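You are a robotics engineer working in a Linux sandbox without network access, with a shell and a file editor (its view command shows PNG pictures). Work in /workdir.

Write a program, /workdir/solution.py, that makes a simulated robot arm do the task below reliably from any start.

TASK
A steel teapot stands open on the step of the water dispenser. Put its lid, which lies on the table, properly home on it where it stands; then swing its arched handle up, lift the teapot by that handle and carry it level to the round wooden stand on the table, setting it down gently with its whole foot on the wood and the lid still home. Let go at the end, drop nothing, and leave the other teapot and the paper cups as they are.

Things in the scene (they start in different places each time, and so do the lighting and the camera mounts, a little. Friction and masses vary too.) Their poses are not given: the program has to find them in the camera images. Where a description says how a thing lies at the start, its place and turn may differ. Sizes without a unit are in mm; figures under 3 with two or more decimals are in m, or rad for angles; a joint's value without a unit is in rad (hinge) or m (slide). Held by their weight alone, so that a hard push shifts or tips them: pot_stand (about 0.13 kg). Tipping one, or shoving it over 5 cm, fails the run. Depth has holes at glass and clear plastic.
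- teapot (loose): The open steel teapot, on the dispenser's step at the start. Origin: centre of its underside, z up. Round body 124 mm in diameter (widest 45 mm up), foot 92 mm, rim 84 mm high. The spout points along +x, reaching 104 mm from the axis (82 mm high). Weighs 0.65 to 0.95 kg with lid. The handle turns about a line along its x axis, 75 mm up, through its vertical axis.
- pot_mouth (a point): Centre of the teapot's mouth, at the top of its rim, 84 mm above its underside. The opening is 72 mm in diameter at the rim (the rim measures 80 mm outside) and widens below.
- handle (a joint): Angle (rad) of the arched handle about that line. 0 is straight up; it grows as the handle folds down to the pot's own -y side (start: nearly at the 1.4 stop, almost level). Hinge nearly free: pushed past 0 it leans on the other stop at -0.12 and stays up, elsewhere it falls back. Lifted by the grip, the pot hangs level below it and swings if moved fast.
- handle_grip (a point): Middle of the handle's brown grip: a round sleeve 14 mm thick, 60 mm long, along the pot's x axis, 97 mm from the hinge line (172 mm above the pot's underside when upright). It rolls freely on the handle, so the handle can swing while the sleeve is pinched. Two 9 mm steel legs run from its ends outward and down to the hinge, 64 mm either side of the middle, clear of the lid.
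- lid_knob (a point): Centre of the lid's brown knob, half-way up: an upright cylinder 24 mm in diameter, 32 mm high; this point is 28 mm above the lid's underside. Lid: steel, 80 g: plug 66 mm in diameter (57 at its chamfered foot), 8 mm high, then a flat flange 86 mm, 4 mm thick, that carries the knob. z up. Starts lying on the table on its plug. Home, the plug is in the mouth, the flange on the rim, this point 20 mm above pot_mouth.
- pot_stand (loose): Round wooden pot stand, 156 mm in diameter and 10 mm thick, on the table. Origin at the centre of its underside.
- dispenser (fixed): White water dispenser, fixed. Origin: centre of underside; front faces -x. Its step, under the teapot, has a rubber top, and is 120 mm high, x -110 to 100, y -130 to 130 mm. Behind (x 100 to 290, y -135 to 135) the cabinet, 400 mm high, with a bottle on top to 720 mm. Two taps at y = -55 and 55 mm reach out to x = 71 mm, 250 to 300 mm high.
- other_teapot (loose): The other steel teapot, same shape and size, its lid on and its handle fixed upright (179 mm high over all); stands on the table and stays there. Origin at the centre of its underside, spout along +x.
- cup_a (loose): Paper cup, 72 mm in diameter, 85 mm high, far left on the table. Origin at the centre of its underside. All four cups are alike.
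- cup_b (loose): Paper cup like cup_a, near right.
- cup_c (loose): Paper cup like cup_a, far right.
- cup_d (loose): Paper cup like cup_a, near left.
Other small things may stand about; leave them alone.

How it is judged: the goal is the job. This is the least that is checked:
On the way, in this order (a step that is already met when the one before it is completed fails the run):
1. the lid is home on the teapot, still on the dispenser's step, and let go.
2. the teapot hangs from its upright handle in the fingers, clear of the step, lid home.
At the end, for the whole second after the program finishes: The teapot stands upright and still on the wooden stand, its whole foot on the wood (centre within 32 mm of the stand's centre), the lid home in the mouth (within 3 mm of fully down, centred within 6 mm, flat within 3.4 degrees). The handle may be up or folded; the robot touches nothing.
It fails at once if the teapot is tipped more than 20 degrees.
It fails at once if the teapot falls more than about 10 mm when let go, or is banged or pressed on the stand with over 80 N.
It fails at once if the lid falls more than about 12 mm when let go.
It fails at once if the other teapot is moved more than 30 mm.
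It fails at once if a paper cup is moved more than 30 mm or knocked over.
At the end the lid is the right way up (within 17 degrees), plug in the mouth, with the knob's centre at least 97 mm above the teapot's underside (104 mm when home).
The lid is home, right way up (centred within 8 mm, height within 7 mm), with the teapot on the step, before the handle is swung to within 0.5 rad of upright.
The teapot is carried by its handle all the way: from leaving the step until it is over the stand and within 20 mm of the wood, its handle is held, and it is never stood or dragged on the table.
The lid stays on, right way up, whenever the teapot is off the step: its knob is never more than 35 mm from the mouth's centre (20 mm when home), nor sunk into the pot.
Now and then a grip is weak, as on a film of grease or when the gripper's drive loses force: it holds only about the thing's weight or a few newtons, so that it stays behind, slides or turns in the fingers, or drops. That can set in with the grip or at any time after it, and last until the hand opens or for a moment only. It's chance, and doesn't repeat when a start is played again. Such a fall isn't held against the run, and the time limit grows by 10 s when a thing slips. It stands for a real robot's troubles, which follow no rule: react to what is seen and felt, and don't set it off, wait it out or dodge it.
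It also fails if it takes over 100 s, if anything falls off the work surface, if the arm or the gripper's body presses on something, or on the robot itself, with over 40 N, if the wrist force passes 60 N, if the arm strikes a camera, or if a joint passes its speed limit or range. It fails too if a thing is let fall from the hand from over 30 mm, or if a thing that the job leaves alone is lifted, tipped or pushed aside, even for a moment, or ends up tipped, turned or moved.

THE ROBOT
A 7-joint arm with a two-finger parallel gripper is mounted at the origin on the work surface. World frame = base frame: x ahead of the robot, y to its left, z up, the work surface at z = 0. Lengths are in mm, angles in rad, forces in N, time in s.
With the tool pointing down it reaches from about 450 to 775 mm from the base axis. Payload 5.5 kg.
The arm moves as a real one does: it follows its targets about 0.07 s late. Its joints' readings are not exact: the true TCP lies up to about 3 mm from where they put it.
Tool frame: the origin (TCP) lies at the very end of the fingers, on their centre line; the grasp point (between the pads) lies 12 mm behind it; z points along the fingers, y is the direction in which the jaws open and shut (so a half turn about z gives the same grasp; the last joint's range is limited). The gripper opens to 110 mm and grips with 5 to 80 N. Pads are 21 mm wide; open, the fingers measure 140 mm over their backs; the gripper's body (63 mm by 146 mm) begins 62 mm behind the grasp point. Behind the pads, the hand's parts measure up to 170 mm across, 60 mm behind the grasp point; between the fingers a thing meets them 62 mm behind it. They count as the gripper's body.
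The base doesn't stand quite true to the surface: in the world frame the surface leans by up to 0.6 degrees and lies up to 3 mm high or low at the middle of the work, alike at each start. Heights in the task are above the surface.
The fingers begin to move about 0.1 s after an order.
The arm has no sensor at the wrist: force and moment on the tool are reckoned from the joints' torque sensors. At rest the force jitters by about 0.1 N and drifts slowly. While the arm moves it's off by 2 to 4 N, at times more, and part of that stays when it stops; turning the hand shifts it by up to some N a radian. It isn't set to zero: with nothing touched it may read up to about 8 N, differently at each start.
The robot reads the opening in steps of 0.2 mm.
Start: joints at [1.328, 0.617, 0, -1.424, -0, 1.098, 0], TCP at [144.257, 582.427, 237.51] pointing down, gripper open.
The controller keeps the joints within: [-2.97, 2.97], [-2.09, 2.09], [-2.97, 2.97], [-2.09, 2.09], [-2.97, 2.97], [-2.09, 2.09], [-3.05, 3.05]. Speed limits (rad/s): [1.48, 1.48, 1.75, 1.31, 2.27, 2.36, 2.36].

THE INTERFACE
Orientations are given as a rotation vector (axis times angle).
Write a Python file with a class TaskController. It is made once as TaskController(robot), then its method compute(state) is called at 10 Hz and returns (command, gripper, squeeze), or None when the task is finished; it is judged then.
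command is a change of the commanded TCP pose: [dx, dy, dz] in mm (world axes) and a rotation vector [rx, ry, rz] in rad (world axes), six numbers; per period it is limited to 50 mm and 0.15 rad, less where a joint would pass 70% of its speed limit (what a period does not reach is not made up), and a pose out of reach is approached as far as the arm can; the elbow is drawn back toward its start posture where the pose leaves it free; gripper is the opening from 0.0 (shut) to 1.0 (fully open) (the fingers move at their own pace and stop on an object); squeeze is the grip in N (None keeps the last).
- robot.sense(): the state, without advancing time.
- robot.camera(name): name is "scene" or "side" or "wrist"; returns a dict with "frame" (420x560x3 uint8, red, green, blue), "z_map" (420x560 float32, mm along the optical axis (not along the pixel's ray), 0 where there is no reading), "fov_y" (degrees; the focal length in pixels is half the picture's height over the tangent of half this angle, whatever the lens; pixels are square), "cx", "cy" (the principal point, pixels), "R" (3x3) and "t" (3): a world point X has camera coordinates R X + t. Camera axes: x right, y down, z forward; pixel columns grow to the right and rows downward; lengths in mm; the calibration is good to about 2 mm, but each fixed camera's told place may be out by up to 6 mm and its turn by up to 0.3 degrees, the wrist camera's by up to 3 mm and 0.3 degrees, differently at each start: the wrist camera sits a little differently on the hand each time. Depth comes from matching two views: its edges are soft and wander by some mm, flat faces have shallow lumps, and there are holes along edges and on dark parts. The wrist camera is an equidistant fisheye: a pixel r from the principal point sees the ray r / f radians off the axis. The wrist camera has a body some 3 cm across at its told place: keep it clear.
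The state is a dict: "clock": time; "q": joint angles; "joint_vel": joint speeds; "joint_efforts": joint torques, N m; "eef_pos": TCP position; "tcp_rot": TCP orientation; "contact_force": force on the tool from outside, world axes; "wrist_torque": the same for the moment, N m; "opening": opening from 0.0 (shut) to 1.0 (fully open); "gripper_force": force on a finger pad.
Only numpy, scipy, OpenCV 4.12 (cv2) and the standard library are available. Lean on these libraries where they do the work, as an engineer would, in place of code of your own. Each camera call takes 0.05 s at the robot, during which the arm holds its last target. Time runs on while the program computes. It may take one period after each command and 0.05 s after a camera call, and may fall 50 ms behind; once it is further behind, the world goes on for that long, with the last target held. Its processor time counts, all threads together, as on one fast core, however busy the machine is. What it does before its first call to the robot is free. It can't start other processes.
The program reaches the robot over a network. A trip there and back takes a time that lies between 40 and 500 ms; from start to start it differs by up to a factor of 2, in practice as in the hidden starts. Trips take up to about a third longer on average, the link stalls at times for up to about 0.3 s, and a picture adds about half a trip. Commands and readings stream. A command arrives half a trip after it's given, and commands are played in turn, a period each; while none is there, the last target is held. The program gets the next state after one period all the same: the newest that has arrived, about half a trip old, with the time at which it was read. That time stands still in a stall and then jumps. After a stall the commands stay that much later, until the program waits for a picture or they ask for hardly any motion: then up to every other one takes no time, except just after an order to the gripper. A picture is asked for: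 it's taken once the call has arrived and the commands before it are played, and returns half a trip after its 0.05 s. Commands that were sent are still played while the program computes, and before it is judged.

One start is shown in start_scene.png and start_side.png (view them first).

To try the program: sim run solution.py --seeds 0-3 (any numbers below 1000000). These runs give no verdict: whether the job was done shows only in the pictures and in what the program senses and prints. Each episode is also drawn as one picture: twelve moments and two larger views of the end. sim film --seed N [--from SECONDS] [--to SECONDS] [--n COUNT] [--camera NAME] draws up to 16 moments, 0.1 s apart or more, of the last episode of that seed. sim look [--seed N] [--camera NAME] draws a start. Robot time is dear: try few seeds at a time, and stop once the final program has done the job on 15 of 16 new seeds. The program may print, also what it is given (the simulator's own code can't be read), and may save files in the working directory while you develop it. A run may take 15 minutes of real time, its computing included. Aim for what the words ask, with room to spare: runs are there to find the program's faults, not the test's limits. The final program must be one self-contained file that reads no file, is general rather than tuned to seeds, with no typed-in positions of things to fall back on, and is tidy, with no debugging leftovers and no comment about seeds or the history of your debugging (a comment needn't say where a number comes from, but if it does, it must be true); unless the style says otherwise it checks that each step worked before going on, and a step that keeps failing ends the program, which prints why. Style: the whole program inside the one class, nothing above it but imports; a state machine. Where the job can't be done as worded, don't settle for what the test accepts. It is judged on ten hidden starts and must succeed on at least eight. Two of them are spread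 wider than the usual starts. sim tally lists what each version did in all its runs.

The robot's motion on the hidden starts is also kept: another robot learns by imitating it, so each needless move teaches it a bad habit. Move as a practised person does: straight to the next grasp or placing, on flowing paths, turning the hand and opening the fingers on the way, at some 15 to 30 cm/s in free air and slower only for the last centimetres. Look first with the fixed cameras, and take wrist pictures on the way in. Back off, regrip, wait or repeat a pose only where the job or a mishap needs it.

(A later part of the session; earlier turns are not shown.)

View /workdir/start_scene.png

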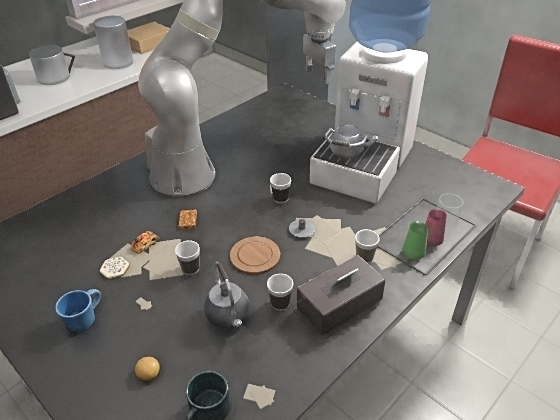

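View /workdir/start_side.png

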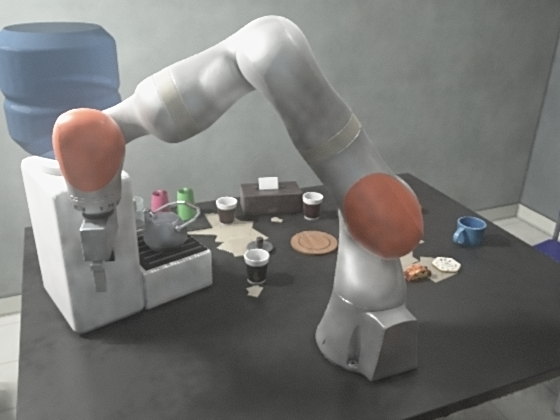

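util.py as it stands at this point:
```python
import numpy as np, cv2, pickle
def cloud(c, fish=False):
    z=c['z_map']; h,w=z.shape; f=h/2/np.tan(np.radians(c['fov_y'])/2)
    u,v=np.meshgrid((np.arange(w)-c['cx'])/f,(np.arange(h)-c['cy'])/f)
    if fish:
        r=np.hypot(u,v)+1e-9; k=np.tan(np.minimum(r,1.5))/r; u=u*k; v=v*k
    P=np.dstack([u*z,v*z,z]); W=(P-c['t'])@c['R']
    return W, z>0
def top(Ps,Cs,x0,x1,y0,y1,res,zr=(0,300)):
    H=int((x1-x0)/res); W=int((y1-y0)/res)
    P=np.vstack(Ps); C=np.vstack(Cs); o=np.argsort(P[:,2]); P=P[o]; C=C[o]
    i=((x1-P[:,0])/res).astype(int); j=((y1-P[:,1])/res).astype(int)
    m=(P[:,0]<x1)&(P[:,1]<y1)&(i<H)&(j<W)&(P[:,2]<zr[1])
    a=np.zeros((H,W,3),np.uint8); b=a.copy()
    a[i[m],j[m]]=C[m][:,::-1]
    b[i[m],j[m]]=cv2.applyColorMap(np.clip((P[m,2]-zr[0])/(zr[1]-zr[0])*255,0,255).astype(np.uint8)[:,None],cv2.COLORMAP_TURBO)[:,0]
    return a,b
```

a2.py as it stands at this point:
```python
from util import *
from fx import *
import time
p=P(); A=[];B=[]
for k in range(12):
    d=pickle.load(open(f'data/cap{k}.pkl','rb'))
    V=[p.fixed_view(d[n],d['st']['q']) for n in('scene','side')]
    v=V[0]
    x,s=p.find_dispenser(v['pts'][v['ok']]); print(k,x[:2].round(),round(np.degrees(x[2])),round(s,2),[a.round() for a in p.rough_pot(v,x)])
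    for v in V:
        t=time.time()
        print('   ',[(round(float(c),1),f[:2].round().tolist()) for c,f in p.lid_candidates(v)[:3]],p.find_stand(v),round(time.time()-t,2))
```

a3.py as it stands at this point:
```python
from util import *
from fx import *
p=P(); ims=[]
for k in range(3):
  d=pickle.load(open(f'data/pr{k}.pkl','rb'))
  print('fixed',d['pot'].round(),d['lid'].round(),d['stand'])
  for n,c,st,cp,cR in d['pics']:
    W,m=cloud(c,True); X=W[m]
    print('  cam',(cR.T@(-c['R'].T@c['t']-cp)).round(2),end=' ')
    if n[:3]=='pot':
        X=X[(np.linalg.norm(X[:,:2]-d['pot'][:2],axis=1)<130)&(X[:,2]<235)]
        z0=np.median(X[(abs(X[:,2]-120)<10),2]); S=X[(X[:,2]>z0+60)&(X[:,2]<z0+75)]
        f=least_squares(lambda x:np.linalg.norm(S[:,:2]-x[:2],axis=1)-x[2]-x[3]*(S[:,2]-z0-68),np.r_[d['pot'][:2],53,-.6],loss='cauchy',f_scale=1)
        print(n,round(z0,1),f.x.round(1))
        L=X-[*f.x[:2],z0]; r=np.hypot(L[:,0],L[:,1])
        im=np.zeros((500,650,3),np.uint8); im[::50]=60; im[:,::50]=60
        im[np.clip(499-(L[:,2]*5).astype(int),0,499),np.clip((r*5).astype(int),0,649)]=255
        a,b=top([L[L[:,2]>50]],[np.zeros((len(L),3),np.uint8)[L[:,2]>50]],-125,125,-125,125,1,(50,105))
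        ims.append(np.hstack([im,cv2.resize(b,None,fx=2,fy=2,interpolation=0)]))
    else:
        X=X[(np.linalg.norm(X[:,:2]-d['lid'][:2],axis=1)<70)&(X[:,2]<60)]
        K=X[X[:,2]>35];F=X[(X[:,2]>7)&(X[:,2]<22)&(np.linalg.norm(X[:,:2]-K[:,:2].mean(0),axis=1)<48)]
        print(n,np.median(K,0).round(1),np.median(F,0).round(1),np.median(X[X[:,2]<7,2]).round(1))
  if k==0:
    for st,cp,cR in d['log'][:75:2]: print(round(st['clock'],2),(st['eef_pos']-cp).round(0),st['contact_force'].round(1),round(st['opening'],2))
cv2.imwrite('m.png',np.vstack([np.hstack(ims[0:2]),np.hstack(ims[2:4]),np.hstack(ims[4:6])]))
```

```bash
cd /workdir; cat > solution.py <<'E'
import itertools

import cv2
import numpy as np
from scipy import ndimage
from scipy.interpolate import BSpline
from scipy.optimize import least_squares
from scipy.spatial.transform import Rotation


class TaskController:
    """Puts the lid on the teapot, then carries the teapot by its handle to the stand.

    A state machine: each state is a method that looks or checks, queues a motion
    and returns the next state. While the motion plays, a watch may cut it short
    and name another state.

    A hand pose is (x, y, z, heading, roll, pitch): the TCP, the compass direction
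    of the hand's camera side, the lean along the jaws and the lean across them.
    Units are mm, rad, N and s.
    """

    UP = np.array([0.0, 0.0, 1.0])
    PERIOD = 0.1
    TRIES = 5

    # Robot
    SHOULDER, UPPER_ARM, FOREARM, HAND = 360.0, 420.0, 400.0, 283.5
    JOINT_RANGE = np.array([2.97, 2.09, 2.97, 2.09, 2.97, 2.09, 3.05])
    JOINT_SPEED = np.array([1.48, 1.48, 1.75, 1.31, 2.27, 2.36, 2.36])
    DOWN = Rotation.from_rotvec([0, np.pi, 0])
    CAMERA = np.array([-71.44, 12.28, -138.25])     # told place in the tool frame
    STROKE, PAD_DEPTH = 110.0, 12.0

    # Things; outlines are (radius, height)
    STEP_TOP, STAND_TOP = 120.0, 10.0
    POT_OUTSIDE = np.array([(46, 0), (58, 21), (62, 45), (53, 67), (40, 84)], float)
    POT_INSIDE = np.array([(40, 84), (37, 83), (49, 66), (58, 44), (55, 22), (44, 5)], float)
    LID_TOP = np.array([(0, 44), (12, 44), (12, 12), (43, 12), (43, 8)], float)
    LEG = np.array([(48, 0), (64, 0), (64, 48), (52, 78), (30, 97)], float)   # along and off the hinge
    SPOUT = np.array([(62, 0, 42), (94, 0, 72)], float)
    HINGE, HANDLE_ARM, HANDLE_STOPS = 75.0, 97.0, (-0.12, 1.4)
    LID_HOME = 76.0                                 # lid's underside above the pot's
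    KNOB, SLEEVE = 24.0, 14.0

    # Manner
    LEAN = 0.26                                     # keeps the wrist off the overhanging bottle
    KNOB_GRASP = 33.0                               # above the lid's underside
    KNOB_GAP, SLEEVE_GAP = 54.0, 42.0
    KNOB_SQUEEZE, SLEEVE_SQUEEZE = 20.0, 40.0
    MARGIN = 30.0

    # Plan view of the table
    CELL, CORNER, GRID = 4.0, np.array([-200.0, -800.0]), (325, 450)
    LEVELS = np.arange(20.0, 201.0, 10.0)

    def __init__(self, robot):
        self.robot = robot
        self.state = self.survey
        self.now = None                 # latest readings
        self.pose = None                # last commanded pose
        self.queue, self.watch = [], None
        self.gap, self.squeeze = self.STROKE, self.KNOB_SQUEEZE
        self.tries = {}
        self.rest_force = np.zeros(3)
        self.waited = 0
        self.camera_slant = 0.0         # the wrist camera's error along the jaws
        self.scene_shift = np.zeros(3)  # wrist camera's world less the scene camera's
        self.dispenser = self.clutter = self.other_pot = self.stand = None
        self.pot = self.pot_yaw = self.handle = None
        self.lid = self.lid_turn = None
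        self.lid_guesses = []
        self.load = np.zeros((0, 4))    # spheres of the held thing, in the tool frame
        self.holds_pot = False
        self.grasp = self.standoff = None

    def compute(self, state):
        self.now = state
        if self.pose is None:
            self.pose = self.to_pose(state["eef_pos"], Rotation.from_rotvec(state["tcp_rot"]))
        if self.queue and self.watch:
            trouble = self.watch()
            if trouble:
                self.brake()
                self.state = trouble
        while not self.queue:
            if self.state is None:
                return None
            self.watch = None
            self.state = self.state()
        last, self.pose = self.pose, self.queue.pop(0)
        turn = (self.turn(self.pose) * self.turn(last).inv()).as_rotvec()
        return np.r_[self.pose[:3] - last[:3], turn], self.gap / self.STROKE, self.squeeze

    # ------------------------------------------------------------------ states

    def survey(self):
        """Find everything with the fixed cameras."""
        if self.too_often("survey"):
            return self.give_up("the dispenser, the teapot or the stand cannot be found")
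        scene = self.fixed_view("scene")
        cloud = scene["pts"][scene["ok"]]
        self.dispenser = self.find_dispenser(cloud)
        if self.dispenser is None:
            return self.survey
        self.pot = self.find_pot(cloud, self.STEP_TOP)
        self.stand = self.find_stand(scene)
        if self.stand is None:
            self.stand = self.find_stand(self.fixed_view("side"))
        if self.pot is None or self.stand is None:
            return self.survey
        self.other_pot = self.find_pot(cloud, 0.0)
        self.lid_guesses = self.find_lids(scene, 0.0)
        if not self.lid_guesses:
            self.lid_guesses = self.find_lids(self.fixed_view("side"), 0.0)
        self.map_clutter(scene)
        return self.next_lid_guess

    def next_lid_guess(self):
        if not self.lid_guesses:
            return self.search_lid
        self.lid, self.lid_turn = self.lid_guesses.pop(0)[1], Rotation.identity()
        return self.go_to_lid

    def go_to_lid(self):
        if self.too_often("lid", 8):
            return self.give_up("the lid could not be picked up and put home")
        self.gap = self.KNOB_GAP
        grasps = [self.knob_grasp(h) for h in self.headings(self.lid)]
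        options = np.array([(self.backed(g, 105), self.backed(g, 50), g) for g in grasps])
        onward = self.twist(np.r_[self.pot, self.dispenser[2]]) - self.twist(options[:, -1])
        standoff, _, self.grasp = self.choose(options, 0.7 * np.abs(onward))
        self.travel(standoff, self.way_out(), self.backed(standoff, 40)[:3] - standoff[:3])
        return self.look_at_lid

    def look_at_lid(self):
        view = self.wrist_view()
        near = [p for _, p in self.find_lids(view, self.lid[2]) if np.linalg.norm(p - self.lid) < 60]
        found = self.fit_lid(view, near[0] if near else self.lid, self.lid_turn)
        if found is None:
            print("no lid where one was expected")
            return self.next_lid_guess
        if self.tries["lid"] == 1:
            self.scene_shift = np.clip(found[0] - self.lid, -20, 20) * (1, 1, 0)
            self.stand = self.stand + self.scene_shift
        self.lid, self.lid_turn = found
        self.grasp = self.knob_grasp(self.grasp[3])
        self.close_in(self.grasp)
        self.watch = lambda: self.bumped(12) and self.go_to_lid
        return self.pinch_knob

    def pinch_knob(self):
        self.gap, self.squeeze = 0.0, self.KNOB_SQUEEZE
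        if not self.jaws_settled():
            return self.pinch_knob
        if abs(self.opening() - self.KNOB) > 4:
            print("the fingers missed the knob")
            return self.let_lid_go
        self.hold(self.lid + self.lid_turn.apply(self.ring(35, 8, 8)), 8)
        return self.bring_lid

    def bring_lid(self):
        """Carry the lid to where the camera sees both it and the pot's mouth."""
        if self.too_often("bring", 8):
            return self.give_up("the lid could not be brought into the teapot's mouth")
        options = []
        for heading in self.headings(self.pot):
            over = np.r_[self.pot + (self.LID_HOME + 36) * self.UP, heading, 0, -self.LEAN]
            options.append((over + np.r_[self.rz(heading).apply([-105, 0, 38]), 0, 0, 0],
                            over + np.r_[30 * self.UP, 0, 0, 0]))
        self.standoff = self.choose(np.array(options), margin=45)[0]
        self.travel(self.standoff, 50 * self.UP, self.rz(self.standoff[3]).apply([-30, 0, 5]))
        self.watch = lambda: self.slipped(self.KNOB) and self.lid_lost
        return self.seat_lid

    def seat_lid(self):
        view = self.wrist_view()
        if self.slipped(self.KNOB):
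            return self.lid_lost
        hand = view["hand"]
        guess = view["tcp"] + hand.apply([0, 0, -self.PAD_DEPTH]) - self.KNOB_GRASP * self.UP
        held = self.fit_lid(view, guess, Rotation.identity(), in_hand=True)
        if held is None or not self.fit_pot(view, self.pot):
            print("the held lid or the teapot's mouth was not made out")
            return self.bring_lid
        self.fit_handle(view)
        lid, lid_turn = held
        offset = hand.inv().apply(lid - view["tcp"])
        self.camera_slant += hand.inv().apply(lid + lid_turn.apply(self.KNOB_GRASP * self.UP) - view["tcp"])[1]
        level = lid_turn.inv() * hand if lid_turn.magnitude() > 0.025 else hand
        home = self.to_pose(self.pot + (self.LID_HOME + 0.5) * self.UP - level.apply(offset), level)
        self.lid, self.lid_turn = self.pot + self.LID_HOME * self.UP, Rotation.identity()
        self.play(self.curve(home, np.zeros(3), 45 * self.UP), speed=200, landing=12)
        self.watch = lambda: (self.slipped(self.KNOB) and self.lid_lost) or (self.bumped(12) and self.lid_jammed)
        return self.release_lid

    def lid_jammed(self):
        """The lid met something: on the rim it is tried again, in the mouth it is home."""
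        hand = Rotation.from_rotvec(self.now["tcp_rot"])
        underside = self.now["eef_pos"][2] + hand.apply([0, 0, -self.PAD_DEPTH])[2] - self.KNOB_GRASP
        if underside - self.lid[2] < 4:
            return self.release_lid
        print("the lid caught on the way in")
        return self.bring_lid

    def release_lid(self):
        self.gap = self.SLEEVE_GAP
        if not self.jaws_settled():
            return self.release_lid
        self.let_go()
        return self.go_to_handle

    def let_lid_go(self):
        self.gap = self.KNOB_GAP
        if not self.jaws_settled():
            return self.let_lid_go
        self.let_go()
        return self.go_to_lid

    def lid_lost(self):
        print("the lid slipped from the fingers")
        self.let_go()
        self.gap = self.KNOB_GAP
        self.rise()
        return self.search_lid

    def search_lid(self):
        """Look for a stray lid: on the pot, on the table and on the step."""
        if self.too_often("search"):
            return self.give_up("the lid is nowhere to be seen the right way up")
        view = self.wrist_view()
        on_pot = self.fit_lid(view, self.pot + self.LID_HOME * self.UP, Rotation.identity())
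        if on_pot and self.fit_pot(view, self.pot):
            self.lid, self.lid_turn = on_pot
            self.fit_handle(view)
            return self.go_to_handle if self.lid_is_home() else self.go_to_lid
        views = itertools.chain([view], map(self.fixed_view, ("scene", "side")))
        for seen in views:
            self.lid_guesses = sorted(self.find_lids(seen, 0.0) + self.find_lids(seen, self.STEP_TOP),
                                      key=lambda guess: guess[0])
            if self.lid_guesses:
                return self.next_lid_guess
        self.view_from_above(self.pot if self.tries["search"] % 2 else self.stand)
        return self.search_lid

    def go_to_handle(self):
        if self.too_often("handle", 8):
            return self.give_up("the teapot could not be taken by its handle")
        if self.pot_yaw is None:
            self.view_from_above(self.pot)
            return self.search_pot
        self.gap = self.SLEEVE_GAP
        options, awkward = [], []
        leans = (0.0, -0.15, 0.15, -0.28, 0.28, -0.42, 0.42)
        for flip, roll, pitch in itertools.product((0, np.pi), leans, leans):
            attitude = (self.unwrapped(self.pot, self.pot_yaw + flip), roll, pitch)
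            swing = [self.sleeve_grasp(a, attitude) for a in np.linspace(self.handle, 0, 3)]
            options.append([self.backed(swing[0], 75), *swing, swing[-1] + np.r_[25 * self.UP, 0, 0, 0]])
            awkward.append(4 * (roll ** 2 + pitch ** 2))
        standoff, self.grasp = self.choose(np.array(options), np.array(awkward), skip_fingers=True)[:2]
        self.travel(standoff, self.way_out(), np.zeros(3))
        return self.look_at_handle

    def look_at_handle(self):
        view = self.wrist_view()
        if not (self.fit_pot(view, self.pot) and self.fit_handle(view)):
            print("the teapot's handle was not made out")
            self.view_from_above(self.pot)
            return self.search_pot
        found = self.fit_lid(view, self.pot + self.LID_HOME * self.UP, Rotation.identity())
        if found is None:
            print("the lid is not on the teapot")
            return self.search_lid
        self.lid, self.lid_turn = found
        if not self.lid_is_home():
            print("the lid is not home")
            return self.go_to_lid
        misturn = (self.pot_yaw - self.grasp[3] + np.pi / 2) % np.pi - np.pi / 2
        grasp = self.sleeve_grasp(self.handle, self.grasp[3:] + (misturn, 0, 0))
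        if abs(misturn) > 0.35 or np.linalg.norm(grasp[:3] - self.grasp[:3]) > 35:
            return self.go_to_handle
        self.grasp = grasp
        self.close_in(grasp)
        self.watch = lambda: self.bumped(12) and self.go_to_handle
        return self.pinch_sleeve

    def pinch_sleeve(self):
        self.gap, self.squeeze = 0.0, self.SLEEVE_SQUEEZE
        if not self.jaws_settled():
            return self.pinch_sleeve
        if abs(self.opening() - self.SLEEVE) > 3:
            print("the fingers missed the grip")
            return self.pot_lost
        return self.swing_handle

    def swing_handle(self):
        arc = [self.sleeve_grasp(a, self.grasp[3:]) for a in np.linspace(self.handle, 0, 40)]
        self.play(np.array(arc), speed=150)
        self.watch = lambda: (self.slipped(self.SLEEVE) or self.bumped(30)) and self.pot_lost
        return self.carry_pot

    def carry_pot(self):
        """Lift the pot and carry it to just above the stand."""
        body = np.vstack([self.ring(36, 10, 8), self.ring(42, 45, 8), self.ring(42, 75, 8), self.SPOUT[1:]])
        self.hold(self.pot + self.rz(self.pot_yaw).apply(body), np.r_[[10] * 8, [21] * 16, 12])
        self.holds_pot = True
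        hang = self.pose[:3] - self.pot
        options = []
        for heading in self.headings(self.stand):
            down = np.r_[self.stand + self.rz(heading - self.pose[3]).apply(hang), heading, self.pose[4:]]
            options.append((down + np.r_[35 * self.UP, 0, 0, 0], down))
        above = self.choose(np.array(options))[0]
        self.pot_yaw += above[3] - self.pose[3]
        self.travel(above, 40 * self.UP, 35 * self.UP, speed=220, steady=True)
        self.watch = lambda: self.slipped(self.SLEEVE) and self.pot_lost
        return self.lower_pot

    def lower_pot(self):
        view = self.wrist_view()
        if self.slipped(self.SLEEVE):
            return self.pot_lost
        self.pot = self.stand + 35 * self.UP
        self.fit_pot(view, self.pot)
        table = self.table_height(view, self.stand)
        if table is not None:
            self.stand[2] = table + self.STAND_TOP
        drop = self.pot[2] + self.pose[2] - view["tcp"][2] - self.stand[2]
        self.tries.pop("touch", None)
        self.play(np.linspace(self.pose, self.pose - np.r_[drop * self.UP, 0, 0, 0], 40), speed=80, landing=8)
        self.watch = lambda: (self.slipped(self.SLEEVE) and self.pot_lost) or (self.bumped(15) and self.feel_stand)
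        return self.feel_stand

    def feel_stand(self):
        """Go on only when the stand has taken the pot's weight."""
        if self.slipped(self.SLEEVE):
            return self.pot_lost
        if self.now["contact_force"][2] - self.rest_force[2] > 4:
            return self.lean_handle
        if self.too_often("touch", 50):
            return self.give_up("the teapot does not come to rest on the stand")
        sink = 0.3 if self.tries["touch"] > 3 else 0.0
        self.queue.append(self.pose - np.r_[sink * self.UP, 0, 0, 0])
        return self.feel_stand

    def lean_handle(self):
        """Tip the handle toward its near stop so that it stays up when let go."""
        self.pot[2], self.handle = self.stand[2], 0.7 * self.HANDLE_STOPS[0]
        shift = self.grip_point(self.handle) - self.grip_point(0.0)
        self.play(np.linspace(self.pose, self.pose + np.r_[shift, 0, 0, 0], 10), speed=40)
        return self.release_pot

    def release_pot(self):
        self.gap = self.SLEEVE_GAP
        if not self.jaws_settled():
            return self.release_pot
        self.let_go()
        self.play(np.linspace(self.pose, self.backed(self.pose, 70), 20), speed=200)
        return self.search_pot

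    def pot_lost(self):
        if self.gap != self.SLEEVE_GAP:
            print("the teapot's handle is not held")
            self.gap = self.SLEEVE_GAP
        if not self.jaws_settled():
            return self.pot_lost
        if self.holds_pot:
            self.pot = np.r_[self.pose[:2], 0.0]
        self.let_go()
        self.play(np.linspace(self.pose, self.backed(self.pose, 60), 20), speed=200)
        return self.search_pot

    def search_pot(self):
        """See where and how the pot stands; finish if the job is done, else take it up again."""
        if self.too_often("pot", 8):
            return self.give_up("the teapot is nowhere to be seen standing upright")
        view = self.wrist_view()
        if not (self.locate_pot(view, view) and self.fit_handle(view)):
            self.locate_pot(self.fixed_view("scene"))
            self.view_from_above(self.pot)
            return self.search_pot
        found = self.fit_lid(view, self.pot + self.LID_HOME * self.UP, Rotation.identity())
        if found is None:
            return self.search_lid
        self.lid, self.lid_turn = found
        if not self.lid_is_home():
            print("the lid is not home")
            return self.go_to_lid
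        if np.linalg.norm(self.pot - self.stand) < 22:
            print("done: the teapot stands on the stand with its lid home")
            return None
        return self.go_to_handle

    def give_up(self, reason):
        print("giving up:", reason)
        return None

    # ------------------------------------------------------------------ checks

    def too_often(self, step, limit=TRIES):
        self.tries[step] = self.tries.get(step, 0) + 1
        return self.tries[step] > limit

    def opening(self):
        return self.now["opening"] * self.STROKE

    def slipped(self, width):
        return self.opening() < width - 5

    def bumped(self, force):
        return np.linalg.norm(self.now["contact_force"] - self.rest_force) > force

    def jaws_settled(self):
        """Whether the fingers have done as ordered; if not, hold still for a period."""
        if self.gap:
            done = self.opening() > self.gap - 10
        else:
            done = self.now["gripper_force"] > 0.5 * self.squeeze or self.opening() < 3
        if self.waited and (done or self.waited > 12):
            self.waited = 0
            return True
        self.waited += 1
        self.queue.append(self.pose)
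        return False

    def lid_is_home(self):
        off = self.lid - self.pot - self.LID_HOME * self.UP
        return np.hypot(*off[:2]) < 5.5 and abs(off[2]) < 3 and self.lid_turn.magnitude() < 0.055

    def hold(self, centres, radii):
        local = self.turn(self.pose).inv().apply(centres - self.pose[:3])
        self.load = np.c_[local, np.broadcast_to(radii, len(local))]

    def let_go(self):
        self.load, self.holds_pot = np.zeros((0, 4)), False

    # ------------------------------------------------------------------- poses

    @staticmethod
    def rz(angle):
        return Rotation.from_euler("z", angle)

    @staticmethod
    def ring(radius, height, count=36):
        a = np.arange(count) * 2 * np.pi / count
        return np.c_[radius * np.cos(a), radius * np.sin(a), np.full(count, height)]

    def turn(self, poses):
        return Rotation.from_euler("ZXY", poses[..., 3:]) * self.DOWN

    def to_pose(self, tcp, turn):
        heading, roll, pitch = (turn * self.DOWN.inv()).as_euler("ZXY")
        return np.r_[tcp, self.unwrapped(tcp, heading), roll, pitch]

    @staticmethod
    def unwrapped(place, heading):
        """The heading's value within the last joint's turn, for a hand at that place."""
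        bearing = np.arctan2(place[1], place[0])
        return bearing + (heading - bearing + np.pi) % (2 * np.pi) - np.pi

    @staticmethod
    def twist(poses):
        """Roughly the last joint's angle."""
        return np.arctan2(poses[..., 1], poses[..., 0]) - poses[..., 3]

    @staticmethod
    def headings(place):
        return np.arctan2(place[1], place[0]) + np.linspace(-2.8, 2.8, 29)

    def backed(self, pose, distance):
        return pose - np.r_[self.turn(pose).apply([0, 0, distance]), 0, 0, 0]

    def way_out(self):
        return self.backed(self.pose, 50)[:3] - self.pose[:3]

    def knob_grasp(self, heading):
        turn = self.turn(np.r_[0, 0, 0, heading, 0, -self.LEAN])
        if self.lid_turn.magnitude() > 0.04:
            turn = self.lid_turn * turn
        knob = self.lid + self.lid_turn.apply(self.KNOB_GRASP * self.UP)
        return self.to_pose(knob + turn.apply([0, 0, self.PAD_DEPTH]), turn)

    def grip_point(self, angle):
        local = [0, -self.HANDLE_ARM * np.sin(angle), self.HINGE + self.HANDLE_ARM * np.cos(angle)]
        return self.pot + self.rz(self.pot_yaw).apply(local)

    def sleeve_grasp(self, angle, attitude):
        return self.backed(np.r_[self.grip_point(angle), attitude], -self.PAD_DEPTH - 2)

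    def joints(self, poses):
        """Inverse kinematics with the elbow straight above the line to the wrist."""
        turn = self.turn(poses)
        wrist = poses[:, :3] - turn.apply([0, 0, self.HAND]) - self.SHOULDER * self.UP
        a, b = self.UPPER_ARM, self.FOREARM
        bend = np.arccos(np.clip((np.sum(wrist ** 2, axis=1) - a * a - b * b) / (2 * a * b), -1, 1))
        base = np.arctan2(wrist[:, 1], wrist[:, 0])
        lift = (np.arctan2(np.hypot(wrist[:, 0], wrist[:, 1]), wrist[:, 2])
                - np.arctan2(b * np.sin(bend), a + b * np.cos(bend)))
        hand = (Rotation.from_euler("ZY", np.c_[base, lift + bend]).inv() * turn).as_euler("ZYZ")
        return np.c_[base, lift, np.zeros(len(poses)), -bend, hand]

    def arm_points(self, q):
        """Base, shoulder, elbow, wrist and TCP."""
        upper = Rotation.from_euler("ZYZ", q[:3])
        fore = upper * Rotation.from_euler("YZ", [-q[3], q[4]])
        hand = fore * Rotation.from_euler("y", q[5])
        return np.cumsum([np.zeros(3), self.SHOULDER * self.UP, upper.apply(self.UPPER_ARM * self.UP),
                          fore.apply(self.FOREARM * self.UP), hand.apply(self.HAND * self.UP)], axis=0)

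    # ---------------------------------------------------------------- planning

    def hand_spheres(self, skip_fingers):
        finger = max(self.gap, self.KNOB) / 2 + 7
        spheres = [(x, y, z, 8) for x in (-25, 25) for y in np.linspace(-77, 77, 7) for z in (-80, -140)]
        spheres += [(*self.CAMERA, 25), (0, 0, -190, 55), (0, 0, -240, 70), (0, 0, -self.HAND, 85)]
        if not skip_fingers:
            spheres += [(0, y, z, 12) for y in (-finger, finger) for z in (-10, -30, -55)]
        return np.vstack([spheres, self.load])

    def clearance(self, poses, skip_fingers=False):
        """For each pose, the least distance from the hand and its load to anything else."""
        spheres = self.hand_spheres(skip_fingers)
        pts = np.einsum("nij,kj->nki", self.turn(poses).as_matrix(), spheres[:, :3]) + poses[:, None, :3]
        pts = pts.reshape(-1, 3)
        room = self.dispenser_distance(pts)
        low = pts[:, 2] < self.LEVELS[-1] + 60
        i, j = self.cells(pts[low])
        above = np.maximum(pts[low, 2:] - self.LEVELS - 5, 0).astype(np.float32)
        room[low] = np.minimum(room[low], np.sqrt((self.clutter[i, j] ** 2 + above ** 2).min(axis=1)))
        if not self.holds_pot:
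            near = np.linalg.norm(pts - self.pot - 90 * self.UP, axis=1) < 200
            room[near] = np.minimum(room[near], self.pot_distance(pts[near] - self.pot))
        return (room.reshape(len(poses), -1) - spheres[:, 3]).min(axis=1)

    def strain(self, poses):
        """How far each pose goes into the margins of the joints' ranges."""
        q = np.abs(self.joints(poses))
        over = np.maximum(q - self.JOINT_RANGE + (0.1, 0.1, 0.1, 0.06, 0.1, 0.1, 0.2), 0).sum(axis=1)
        return over + np.maximum(0.45 - q[:, 3], 0) + np.maximum(0.3 - q[:, 5], 0)

    def choose(self, options, extra=0.0, margin=MARGIN, skip_fingers=False):
        """Of several runs of key poses, the one that is clear, in reach and soonest begun."""
        flat = options.reshape(-1, 6)
        lack = np.maximum(margin - self.clearance(flat, skip_fingers), 0).reshape(len(options), -1)
        strain = self.strain(flat).reshape(len(options), -1).max(axis=1)
        twist = self.twist(options[:, 0]) - self.twist(self.pose)
        effort = np.linalg.norm(options[:, 0, :3] - self.pose[:3], axis=1) / 250 + np.abs(twist) + 0.1 * twist ** 2
        return options[np.argmin(effort + extra + 0.012 * (lack ** 2).sum(axis=1) + 100 * strain)]

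    def curve(self, goal, out, into, bulge=0.0, count=120):
        """A smooth path that leaves along `out` and arrives from `into`."""
        start = self.pose
        out, into = np.r_[out, 0, 0, 0], np.r_[into, 0, 0, 0]
        middle = (start + out + goal + into) / 2
        middle[:3] += bulge
        controls = [start, start + 0.4 * out, start + out, middle, goal + into, goal + 0.4 * into, goal]
        knots = np.r_[0, 0, 0, 0, 0.2, 0.5, 0.8, 1, 1, 1, 1]
        return BSpline(knots, np.array(controls), 3)(np.linspace(0, 1, count))

    @staticmethod
    def lengths(path):
        return np.r_[0, np.cumsum(np.linalg.norm(np.diff(path[:, :3], axis=0), axis=1))]

    def travel(self, goal, out, into, speed=280, steady=False):
        """Queue the shortest curve to the goal that keeps clear of everything."""
        side = np.cross(self.UP, goal[:3] - self.pose[:3])
        side /= max(np.linalg.norm(side), 1.0)
        rises = (0, 45, 100, 170)
        shapes = [(out + a * self.UP, into + b * self.UP, s * side)
                  for a, b, s in itertools.product(rises, rises, (0, -70, 70, -150, 150, -260, 260))]
        paths = [self.curve(goal, *shape, count=41) for shape in shapes]
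        ends = self.clearance(np.array([self.pose, goal]))
        end_strain = self.strain(np.array([self.pose, goal])).max()
        best, best_cost = None, np.inf
        for k in np.argsort([self.lengths(path)[-1] for path in paths]):
            s = self.lengths(paths[k])
            if s[-1] >= best_cost:
                break
            cost = s[-1] + 5000 * max(self.strain(paths[k]).max() - end_strain, 0)
            if cost < best_cost:
                need = np.minimum(self.MARGIN, np.minimum(ends[0] + 0.15 * s, ends[1] + 0.15 * (s[-1] - s)))
                cost += 1.5 * max((need - self.clearance(paths[k])).max(), 0) ** 2
            if cost < best_cost:
                best, best_cost = shapes[k], cost
        self.play(self.curve(goal, *best), speed, steady=steady)

    def close_in(self, grasp):
        """Line up early, then come down along the fingers."""
        into = self.backed(grasp, 40)[:3] - grasp[:3]
        self.play(self.curve(grasp, np.zeros(3), into), speed=200, landing=35)

    def rise(self):
        """Back away from the table as far as the wrist camera needs to see round the hand."""
        self.play(np.linspace(self.pose, self.backed(self.pose, np.clip(200 - self.pose[2], 40, 130)), 20), 200)

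    def view_from_above(self, place):
        options = np.array([[self.backed(np.r_[place, h, 0, -self.LEAN], 250)] for h in self.headings(place)])
        self.travel(self.choose(options)[0], np.zeros(3), np.zeros(3))

    def play(self, path, speed, landing=None, steady=False):
        """Time a path within the limits of speed and acceleration, and queue it.

        `landing` is the speed for the last millimetres; `steady` averages the
        motion over one swing of the hanging pot, so that it is not set swinging.
        """
        accel = 600.0
        step = np.linalg.norm(np.diff(path[:, :3], axis=0), axis=1)
        turning = np.linalg.norm(np.diff(path[:, 3:], axis=0), axis=1) / 1.2
        joint = (np.abs(np.diff(self.joints(path), axis=0)) / (0.55 * self.JOINT_SPEED)).max(axis=1)
        ds = np.maximum(np.maximum(step, speed * np.maximum(turning, joint)), 1e-6)
        s = np.linspace(0, ds.sum(), 100)
        path = np.array([np.interp(s, np.r_[0, np.cumsum(ds)], column) for column in path.T]).T
        bend = np.linalg.norm(np.gradient(np.gradient(path[:, :3], s, axis=0), s, axis=0), axis=1)
        cap = np.minimum(speed, np.sqrt(1.5 * accel / np.maximum(bend, 1e-6)))
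        if landing:
            cap = np.minimum(cap, landing + 3.5 * (s[-1] - s))
        cap[[0, -1]] = 0
        v = np.sqrt((cap ** 2 + 2 * accel * np.abs(s[:, None] - s)).min(axis=1))
        t = np.r_[0, np.cumsum(2 * np.diff(s) / (v[1:] + v[:-1]))]
        progress = np.interp(np.linspace(0, t[-1], int(t[-1] / self.PERIOD) + 2)[1:], t, s)
        if steady:
            progress = np.cumsum(np.convolve(np.diff(progress, prepend=0), np.ones(7) / 7))
        self.queue = list(np.array([np.interp(progress, s, column) for column in path.T]).T)

    def brake(self):
        step = self.queue[0] - self.pose
        fast = np.linalg.norm(step[:3]) > 10 and len(self.queue) > 2
        self.queue = [self.pose + k * step for k in (0.6, 0.85)] if fast else []
        self.watch = None

    # ------------------------------------------------------------------ shapes

    @staticmethod
    def line_distance(pts, line):
        """Distance from each point to a polyline."""
        edge = np.diff(line, axis=0)
        rel = pts[..., None, :] - line[:-1]
        t = np.clip(np.sum(rel * edge, axis=-1) / np.sum(edge ** 2, axis=-1), 0, 1)
        return np.sqrt(np.sum((rel - t[..., None] * edge) ** 2, axis=-1).min(axis=-1))

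    def round_distance(self, pts, outline):
        """Distance to a surface of revolution about the z axis."""
        return self.line_distance(np.c_[np.hypot(pts[:, 0], pts[:, 1]), pts[:, 2]], outline)

    @staticmethod
    def box_distance(pts, low, high):
        d = np.maximum(np.subtract(low, pts), np.subtract(pts, high))
        return np.linalg.norm(np.maximum(d, 0), axis=-1) + np.minimum(d.max(axis=-1), 0)

    def casing_distance(self, local):
        return np.minimum(self.box_distance(local, (-110, -130, -50), (110, 130, self.STEP_TOP)),
                          self.box_distance(local, (100, -135, -50), (290, 135, 400)))

    def dispenser_distance(self, pts):
        local = self.rz(-self.dispenser[2]).apply(pts - np.r_[self.dispenser[:2], 0])
        local[:, 1] = np.abs(local[:, 1])
        taps = self.box_distance(local, (71, 35, 240), (110, 75, 305))
        bottle = np.hypot(np.maximum(np.hypot(local[:, 0] - 195, local[:, 1]) - 132, 0),
                          np.maximum(440 - local[:, 2], 0))
        return np.minimum(self.casing_distance(local), np.minimum(taps, bottle))

    def fittings_distance(self, pts, yaw, angle):
        """Signed distance to the pot's handle and spout; points from the pot's origin."""
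        c, s = np.cos(yaw), np.sin(yaw)
        x, y, z = c * pts[:, 0] + s * pts[:, 1], c * pts[:, 1] - s * pts[:, 0], pts[:, 2] - self.HINGE
        out, off = z * np.cos(angle) - y * np.sin(angle), z * np.sin(angle) + y * np.cos(angle)
        legs = np.hypot(self.line_distance(np.c_[np.abs(x), out], self.LEG), off) - 4.5
        sleeve = np.sqrt(np.maximum(np.abs(x) - 26, 0) ** 2 + (out - self.HANDLE_ARM) ** 2 + off ** 2) - 7
        spout = self.line_distance(np.c_[x, y, pts[:, 2]], self.SPOUT) - 9
        return np.minimum(np.minimum(legs, sleeve), spout)

    def pot_distance(self, pts):
        """Distance to the pot with its lid on; the folded handle is lower than the knob."""
        room = np.minimum(self.round_distance(pts, self.POT_OUTSIDE),
                          self.round_distance(pts, self.LID_TOP + (0, self.LID_HOME)))
        if self.pot_yaw is None:
            return np.minimum(room, self.round_distance(pts, np.array([(0, 100.0), (105, 100), (105, 60)])))
        return np.minimum(room, self.fittings_distance(pts, self.pot_yaw, self.handle))

    # ----------------------------------------------------------------- cameras

    @staticmethod
    def unproject(picture, fisheye):
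        z = picture["z_map"]
        f = z.shape[0] / 2 / np.tan(np.radians(picture["fov_y"]) / 2)
        u, v = np.meshgrid((np.arange(z.shape[1], dtype=np.float32) - picture["cx"]) / f,
                           (np.arange(z.shape[0], dtype=np.float32) - picture["cy"]) / f)
        if fisheye:
            r = np.maximum(np.hypot(u, v), 1e-6)
            u, v = u * np.tan(r) / r, v * np.tan(r) / r
        eye = -picture["R"].T @ picture["t"]
        return dict(pts=np.dstack([u * z, v * z, z]) @ picture["R"] + eye, ok=z > 0, eye=eye, f=f,
                    fisheye=fisheye, picture=picture)

    def fixed_view(self, name):
        """A fixed camera's points, scaled so that the table is at z = 0, less the arm."""
        view = self.unproject(self.robot.camera(name), False)
        self.now = self.robot.sense()
        pts, eye = view["pts"], view["eye"]
        ok = view["ok"] & (np.hypot(pts[..., 0], pts[..., 1]) < 1100) & (pts[..., 0] > 0)
        flat = pts[ok & (np.abs(pts[..., 2]) < 30)][::9]
        basis = np.c_[flat[:, :2], np.ones(len(flat))]
        keep = np.abs(flat[:, 2] - np.median(flat[:, 2])) < 10
        for tolerance in (6, 4, 3):
            plane = np.linalg.lstsq(basis[keep], flat[keep, 2], rcond=None)[0]
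            keep = np.abs(flat[:, 2] - basis @ plane) < tolerance
        table = pts[..., :2] @ plane[:2] + plane[2]
        view["pts"] = pts = eye + (pts - eye) * (eye[2] / (eye[2] - table))[..., None]
        ok &= pts[..., 2] > -15
        tall = ok & (pts[..., 2] > 15)
        arm = self.arm_points(self.now["q"])
        ok[tall] = np.all([self.line_distance(pts[tall], arm[k:k + 2]) > radius
                           for k, radius in enumerate((170, 130, 115, 100))], axis=0)
        view["ok"] = ok
        return view

    def wrist_view(self):
        """The wrist camera's points, less the hand. The arm is at rest afterwards."""
        picture = dict(self.robot.camera("wrist"))
        self.now = self.robot.sense()
        self.rest_force = np.array(self.now["contact_force"])
        hand = Rotation.from_rotvec(self.now["tcp_rot"])
        tcp = -picture["R"].T @ picture["t"] - hand.apply(self.CAMERA)
        if np.linalg.norm(self.now["eef_pos"] - self.pose[:3]) > 6:
            self.pose = self.to_pose(self.now["eef_pos"], hand)
        picture["t"] = picture["t"] + picture["R"] @ hand.apply([0, self.camera_slant, 0])
        view = self.unproject(picture, True)
        x, y, z = np.moveaxis((view["pts"] - tcp) @ hand.as_matrix(), 2, 0)
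        fingers = (np.abs(x) < 17) & (np.abs(np.abs(y) - self.opening() / 2 - 8) < 15) & (z < 4)
        view["ok"] &= ~fingers & ~((z < -55) & (np.abs(x) < 60) & (np.abs(y) < 100))
        view.update(tcp=tcp, hand=hand)
        return view

    @staticmethod
    def sample(view, image, pts):
        """The image's values where the world points appear; NaN outside it."""
        picture = view["picture"]
        p = pts @ picture["R"].T + picture["t"]
        r = np.maximum(np.hypot(p[..., 0], p[..., 1]), 1e-9)
        scale = np.arctan2(r, p[..., 2]) / r if view["fisheye"] else 1 / p[..., 2]
        uv = p[..., :2] * (view["f"] * scale)[..., None] + (picture["cx"], picture["cy"])
        return ndimage.map_coordinates(image, [uv[..., 1], uv[..., 0]], order=1, cval=np.nan)

    @staticmethod
    def thinned(pts, count):
        return pts[::max(1, len(pts) // count)]

    @staticmethod
    def points_about(view, centre, radius, low, high):
        pts = view["pts"]
        pts = pts[view["ok"] & (pts[..., 2] > centre[2] + low) & (pts[..., 2] < centre[2] + high)]
        return pts[np.hypot(*(pts[:, :2] - centre[:2]).T) < radius]

    def cells(self, pts):
        ij = np.clip(np.round((pts[:, :2] - self.CORNER) / self.CELL).astype(int), 0, np.subtract(self.GRID, 1))
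        return ij[:, 0], ij[:, 1]

    def grid_points(self, height):
        i, j = np.indices(self.GRID)
        return np.dstack([self.CORNER[0] + self.CELL * i, self.CORNER[1] + self.CELL * j, np.full(self.GRID, height)])

    def best_disc(self, plan, radius, rim, height):
        """Score and place of the disc that is best filled in the plan, with an empty rim."""
        n = int((radius + rim) / self.CELL)
        r = self.CELL * np.hypot(*np.mgrid[-n:n + 1, -n:n + 1])
        kernel = np.where(r <= radius, 1, np.where(r <= radius + rim, -0.5, 0)) / np.sum(r <= radius)
        score = cv2.filter2D(plan.astype(np.float32), -1, kernel.astype(np.float32))
        best = np.unravel_index(score.argmax(), score.shape)
        return score[best], np.r_[self.CORNER + self.CELL * np.array(best), height]

    # ---------------------------------------------------------- finding things

    def find_dispenser(self, cloud):
        """Its (x, y, yaw), from the casing's two boxes."""
        def misfit(x, pts):
            return self.casing_distance(self.rz(-x[2]).apply(pts - np.r_[x[:2], 0]))

        top = cloud[(cloud[:, 2] > 310) & (cloud[:, 2] < 410)]
        if len(top) < 100:
            return None
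        plan = np.zeros(self.GRID)
        plan[self.cells(top)] = 1
        middle = self.best_disc(plan, 160, 0, 0)[1]
        top = top[np.hypot(*(top - middle)[:, :2].T) < 220]
        middle = np.percentile(top[:, :2], [3, 97], axis=0).mean(axis=0)
        near = (np.hypot(*(cloud[:, :2] - middle).T) < 360) & (cloud[:, 2] > 30) & (cloud[:, 2] < 410)
        pts = self.thinned(cloud[near], 500)
        starts = [np.r_[middle - 195 * np.array([np.cos(a), np.sin(a)]), a] for a in np.arange(-12, 12) * np.pi / 12]
        costs = np.array([np.minimum(np.abs(misfit(x, pts)), 40).sum() for x in starts])
        fits = [least_squares(misfit, starts[6 * k + i], args=(pts,), loss="cauchy", f_scale=5,
                              x_scale=(1, 1, 0.005), max_nfev=20)
                for k, i in enumerate(costs.reshape(4, 6).argmin(axis=1))]
        best = min(fits, key=lambda fit: fit.cost)
        return best.x if np.mean(np.abs(best.fun) < 8) > 0.55 else None

    def find_pot(self, cloud, floor):
        """Rough place of a teapot standing at that height, other than the one to leave alone."""
        pts = cloud[(cloud[:, 2] > floor + 35) & (cloud[:, 2] < floor + 125)]
        pts = pts[self.dispenser_distance(pts) > 20]
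        if self.other_pot is not None:
            pts = pts[np.hypot(*(pts - self.other_pot)[:, :2].T) > 85]
        if floor > self.STEP_TOP / 2:
            pts = pts[np.hypot(*(pts[:, :2] - self.dispenser[:2]).T) < 200]
        plan = np.zeros(self.GRID, np.uint8)
        plan[self.cells(pts)] = 1
        plan = cv2.morphologyEx(plan, cv2.MORPH_CLOSE, np.ones((3, 3)))
        best, best_count = None, 100
        for _ in range(4):
            place = self.best_disc(plan, 60, 24, floor)[1]
            cv2.circle(plan, tuple(int(k[0]) for k in self.cells(place[None])[::-1]), 20, 0, -1)
            near = pts[np.hypot(*(pts - place)[:, :2].T) < 100]
            if len(near) < best_count:
                continue
            some = self.thinned(near, 300)
            fit = least_squares(lambda x: self.round_distance(some - np.r_[x, floor], self.POT_OUTSIDE),
                                place[:2], loss="cauchy", f_scale=4, max_nfev=15)
            place = np.r_[fit.x, floor]
            on_body = self.round_distance(near - place, self.POT_OUTSIDE) < 6
            inside = np.hypot(*(near - place)[:, :2].T) < 45
            count = on_body.sum() - np.sum(~on_body & ~inside)
            if count > best_count:
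                best, best_count = place, count
        return best

    def find_stand(self, view):
        """The flat, wood-coloured disc."""
        hue, saturation, _ = cv2.split(cv2.cvtColor(view["picture"]["frame"], cv2.COLOR_RGB2HSV))
        wood = (hue > 3) & (hue < 20) & (saturation > 70)
        votes = np.where(wood, 1.0, -1.0) * (view["ok"] & (view["pts"][..., 2] < 22))
        plan = np.nan_to_num(self.sample(view, votes, self.grid_points(self.STAND_TOP)))
        score, place = self.best_disc(plan, 78, 12, self.STAND_TOP)
        return place if score > 0.4 else None

    def find_lids(self, view, floor):
        """(misfit, place) of likely lids lying at that height: a peak on a flat grey disc."""
        pts, ok = view["pts"], view["ok"]
        blur = 3 if view["fisheye"] else 1
        weight = cv2.GaussianBlur(ok.astype(np.float32), (0, 0), blur)
        height = cv2.GaussianBlur(np.where(ok, pts[..., 2] - floor, 0).astype(np.float32), (0, 0), blur)
        height /= np.maximum(weight, 1e-3)
        peaks = ok & (height == cv2.dilate(height, np.ones((6 * blur - 1,) * 2))) & (height > 22) & (height < 65)
        peaks &= np.hypot(pts[..., 0], pts[..., 1]) < 860
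        height[weight < 0.4] = np.nan
        saturation = cv2.cvtColor(view["picture"]["frame"], cv2.COLOR_RGB2HSV)[..., 1].astype(np.float32)
        found = []
        for i, j in zip(*np.nonzero(peaks)):
            ray = pts[i, j] - view["eye"]
            place = view["eye"] + ray * (floor + 38 - view["eye"][2]) / ray[2] - 38 * self.UP
            flange = place + self.ring(30, 12)
            top = self.sample(view, height, flange)
            seen = top < 28
            free = np.mean(self.sample(view, height, place + self.ring(62, 0)) < 8)
            if seen.mean() < 0.35 or free < 0.3:
                continue
            misfit = (abs(height[i, j] - 40) / 10 + abs(np.median(top[seen]) - 12) / 5
                      + np.median(self.sample(view, saturation, flange)[seen]) / 50 + 3 - 2 * seen.mean() - free)
            if misfit < 3:
                found.append((misfit, place))
        return sorted(found, key=lambda guess: guess[0])

    def map_clutter(self, view):
        """For each level above the table, a plan of the distance to whatever reaches it."""
        depth = view["picture"]["z_map"]
        solid = cv2.morphologyEx(depth, cv2.MORPH_GRADIENT, np.ones((2, 2))) < 30
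        pts = view["pts"][view["ok"] & solid & (view["pts"][..., 2] > 24) & (view["pts"][..., 2] < 200)]
        pts = pts[(self.dispenser_distance(pts) > 25) & (np.hypot(*(pts - self.pot)[:, :2].T) > 125)]
        for _, lid in self.lid_guesses[:1]:
            pts = pts[(np.hypot(*(pts - lid)[:, :2].T) > 50) | (pts[:, 2] > 55)]
        height = np.zeros(self.GRID, np.float32)
        np.maximum.at(height, self.cells(pts), pts[:, 2])
        if self.other_pot is not None:      # its thin handle hardly shows in depth
            r = np.linalg.norm(self.grid_points(0) - self.other_pot, axis=2)
            height = np.maximum(height, np.interp(r, (35, 56, 69, 70), (179, 157, 125, 0)))
        self.clutter = np.dstack([cv2.distanceTransform((height < level - 5).astype(np.uint8), cv2.DIST_L2, 5)
                                  for level in self.LEVELS]).clip(0, 1000) * self.CELL

    def table_height(self, view, place):
        pts = self.points_about(view, place * (1, 1, 0), 190, -12, 12)
        pts = pts[np.hypot(*(pts - place)[:, :2].T) > 90]
        if len(pts) < 500:
            return None
        pts = self.thinned(pts, 800) - place * (1, 1, 0)
        fit = least_squares(lambda x: pts[:, :2] @ x[:2] + x[2] - pts[:, 2], (0, 0, np.median(pts[:, 2])),
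                            loss="cauchy", f_scale=1, x_scale=(0.01, 0.01, 1))
        return fit.x[2]

    def locate_pot(self, view, close_view=None):
        """Look for the pot on the step and on the table; with a close view, fit it too."""
        for floor in sorted((0.0, self.STEP_TOP), key=lambda z: abs(z - self.pot[2])):
            place = self.find_pot(view["pts"][view["ok"]][::4 if view["fisheye"] else 1], floor)
            if place is not None and close_view is None:
                self.pot = place
                return True
            if place is not None and self.fit_pot(close_view, place):
                return True
        return False

    def fit_pot(self, view, guess):
        """Fit the pot's round body to a wrist picture; keep its place if it fits."""
        outline = np.vstack([self.POT_OUTSIDE, self.POT_INSIDE[1:]])
        place = guess
        for radius, scale, shape in ((85, 5, self.POT_OUTSIDE), (66, 1.2, outline)):
            pts = self.points_about(view, place, radius, 25, 95 if scale > 2 else 82)
            if len(pts) < 400:
                return False
            pts = self.thinned(pts, 700)
            if scale > 2:
                shape = np.vstack([shape, (0, 88)]) if np.mean(np.hypot(*(pts - place)[:, :2].T) < 25) > 0.04 else shape
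            fit = least_squares(lambda x: self.round_distance(pts - x, shape), place,
                                loss="cauchy", f_scale=scale, max_nfev=25)
            place = fit.x
        if np.mean(fit.fun < 2) < 0.55:
            return False
        self.pot = place
        return True

    def fit_handle(self, view):
        """Fit the pot's yaw and the handle's angle; keep them if they fit."""
        pts = self.points_about(view, self.pot, 112, 55, 185)
        pts = pts[self.dispenser_distance(pts) > 12] - self.pot
        pts = pts[(np.hypot(pts[:, 0], pts[:, 1]) > 62) | (pts[:, 2] > 128)]
        if len(self.load):
            pts = pts[pts[:, 2] < 105]
        if len(pts) < 150:
            return False
        few, pts = self.thinned(pts, 100), self.thinned(pts, 500)
        starts = itertools.product(np.arange(36) * np.pi / 18, self.HANDLE_STOPS)
        start = min(starts, key=lambda x: np.minimum(np.abs(self.fittings_distance(few, *x)), 12).sum())
        for scale in (5, 1.2):
            fit = least_squares(lambda x: self.fittings_distance(pts, *x), start,
                                loss="cauchy", f_scale=scale, x_scale=0.01, max_nfev=20)
            start = fit.x
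        if np.mean(np.abs(fit.fun) < 3) < 0.45:
            return False
        self.pot_yaw, self.handle = fit.x[0], np.clip(fit.x[1], *self.HANDLE_STOPS)
        return True

    def fit_lid(self, view, guess, turn, in_hand=False):
        """The lid's (origin, tilt) from a wrist picture, or None."""
        def local(x, pts):
            return Rotation.from_rotvec([x[3], x[4], 0]).inv().apply(pts - x[:3])

        x = np.r_[guess, turn.as_rotvec()[:2]]
        nearby = self.points_about(view, guess, 80, -30, 70)
        for radius, low, scale in ((55, 4, 4), (50, 7, 2), (47, 8, 1)):
            p = local(x, nearby) if len(nearby) else nearby
            pts = nearby[(np.hypot(p[:, 0], p[:, 1]) < radius) & (p[:, 2] > low) & (p[:, 2] < 55)]
            if len(pts) < 300:
                return None
            pts = self.thinned(pts, 700)
            fit = least_squares(lambda x: self.round_distance(local(x, pts), self.LID_TOP), x,
                                loss="cauchy", f_scale=scale, x_scale=(1, 1, 1, 0.03, 0.03), max_nfev=20)
            x = fit.x
        p = local(x, pts)[fit.fun < 2]
        on_knob, on_flange = np.sum(p[:, 2] > 20), np.sum((p[:, 2] < 14) & (np.hypot(p[:, 0], p[:, 1]) < 36))
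        if len(p) < 0.6 * len(pts) or on_flange < 100 or (on_knob < 15 and not in_hand):
            return None
        turn = Rotation.from_rotvec([x[3], x[4], 0])
        return self.centre_on_edge(view, x[:3], turn), turn

    def centre_on_edge(self, view, origin, turn):
        """Centre the lid on its flange's edge, which is sharper in colour than in depth."""
        spokes = self.ring(1, 0, 90)
        radii = np.arange(38, 48.1, 0.25)
        grid = origin + (spokes[:, None] * radii[:, None] + 12 * self.UP) @ turn.as_matrix().T
        height = np.where(view["ok"], (view["pts"] - origin) @ turn.apply(self.UP) - 12, np.nan)
        clear = (np.abs(self.sample(view, height, grid[:, 0])) < 2) & (self.sample(view, height, grid[:, -1]) < -3)
        if clear.sum() < 20:
            return origin
        grey = cv2.cvtColor(view["picture"]["frame"], cv2.COLOR_RGB2GRAY).astype(np.float32)
        slope = ndimage.gaussian_filter1d(self.sample(view, grey, grid[clear]), 2, axis=1, order=1)
        edge = spokes[clear, :2] * radii[np.abs(slope).argmax(axis=1), None]
        fit = least_squares(lambda c: np.linalg.norm(edge - c, axis=1) - 43, (0, 0), loss="cauchy", f_scale=0.5)
        return origin + turn.apply(np.r_[fit.x, 0]) if np.mean(np.abs(fit.fun) < 1) > 0.5 else origin
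E
cat > devtail.py <<'E'


import pickle, os, time, traceback
Base = TaskController
class Rec:
    def __init__(s, r): s.r=r; s.pics=[]; s.c=None
    def sense(s): return s.r.sense()
    def camera(s, n):
        p=s.r.camera(n); s.pics.append((n,s.c.state.__name__,p,s.r.sense(),s.c.snap())); return p
class TaskController(Base):
    def __init__(s, robot):
        super().__init__(Rec(robot)); s.robot.c=s; s.log=[]; s.lastn=None; s.id=f'{int(time.time())%100000}_{np.random.default_rng().integers(100)}'
    def snap(s):
        import copy
        return copy.deepcopy({k:getattr(s,k) for k in ('pose','pot','pot_yaw','handle','lid','lid_turn','stand','dispenser','other_pot','camera_slant','load','gap','holds_pot')})
    def fit_lid(s,v,g,t,**k):
        r=super().fit_lid(v,g,t,**k); print('   lid',None if r is None else ((r[0]-g).round(1),np.degrees(r[1].as_rotvec()[:2]).round(1))); return r
    def fit_pot(s,v,g):
        g=g.copy(); r=super().fit_pot(v,g); print('   pot',r,s.pot.round(1),(s.pot-g).round(1)); return r
    def fit_handle(s,v):
        r=super().fit_handle(v); print('   handle',r,s.pot_yaw and round(np.degrees(s.pot_yaw),1),s.handle and round(s.handle,3)); return r
    def compute(s, st):
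        t=time.process_time()
        try: c=super().compute(st)
        except Exception:
            print(traceback.format_exc()); c=None
        n=s.state.__name__ if s.state else None
        if n!=s.lastn:
            x=''
            if len(s.queue)>3: P=np.array(s.queue); x=f'n={len(P)} clr={s.clearance(P).min():.0f} to {P[-1,:3].round()} {P[-1,3:].round(2)}'
            print(f"{st['clock']:.1f} ->{n} cpu={time.process_time()-t:.2f} F={st['contact_force'].round(1)} w={s.opening():.1f} g={st['gripper_force']:.0f} {x}"); s.lastn=n
        s.log.append((n,st,s.pose.copy(),s.gap))
        if c is None:
            print('id',s.id,'slant',round(s.camera_slant,1),'shift',s.scene_shift.round())
            pickle.dump(dict(pics=s.robot.pics,log=s.log,end=s.snap()),open(f'/workdir/data/run{s.id}.pkl','wb'))
        return c
E
cat > mk.sh <<'E'
cat solution.py devtail.py > dev.py
E
cat > off.py <<'E'
from util import *
from solution import *
import time,sys
class Fake:
    def __init__(s,d): s.d=d
    def camera(s,n): return s.d[n]
    def sense(s): return s.d['st']
A=[]
for k in range(12):
    d=pickle.load(open(f'data/cap{k}.pkl','rb')); c=TaskController(Fake(d)); t=time.process_time(); c.compute(d['st']); t=time.process_time()-t
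    P=np.array(c.queue)
    print(k,round(t,2),c.pot.round(),c.other_pot,c.stand,c.lid.round(),len(c.lid_guesses),len(P),c.clearance(P).min().round(),c.clearance(c.grasp[None]).round(),c.grasp[3].round(2),c.strain(P).max())
    h=(c.clutter==0).sum(2); im=cv2.applyColorMap((h*13).astype(np.uint8),cv2.COLORMAP_TURBO)
    im[c.dispenser_distance(c.grid_points(100).reshape(-1,3)).reshape(c.GRID)<0]=200
    im[c.cells(P)]=255; im[c.cells(c.stand+c.ring(78,0,90))]=(0,150,255); im[c.cells(c.lid+c.ring(43,0,90))]=(255,255,0);im[c.cells(c.pot+c.ring(62,0,90))]=(0,0,255)
    im[c.cells(c.grasp[:3]+c.turn(c.grasp).apply(c.hand_spheres(0)[:,:3]))]=(0,255,0)
    A.append(im[50:][::-1,::-1])
cv2.imwrite('m.png',np.vstack([np.hstack(A[i:i+4]) for i in range(0,12,4)]))
for k in range(3):
    d=pickle.load(open(f'data/pr{k}.pkl','rb'))
    for n,cam,st,cp,cR in d['pics']:
        c=TaskController(Fake(dict(wrist=cam,st=st))); c.pose=np.r_[cp,0,0,0]; c.dispenser=d['D']; t=time.process_time(); v=c.wrist_view()
        if n[0]=='p': print(n,c.fit_pot(v,d['pot']),c.pot.round(1),c.fit_handle(v),c.pot_yaw,c.handle,c.fit_lid(v,c.pot+76*c.UP,Rotation.identity()),c.find_pot(v['pts'][v['ok']][::4],120))
        else:
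            g=c.find_lids(v,0); r=c.fit_lid(v,g[0][1],Rotation.identity()); print(n,len(g),g[0],r[0].round(1),np.degrees(r[1].as_rotvec()).round(1))
        print('    ',time.process_time()-t)
E
OMP_NUM_THREADS=1 python3 off.py
```

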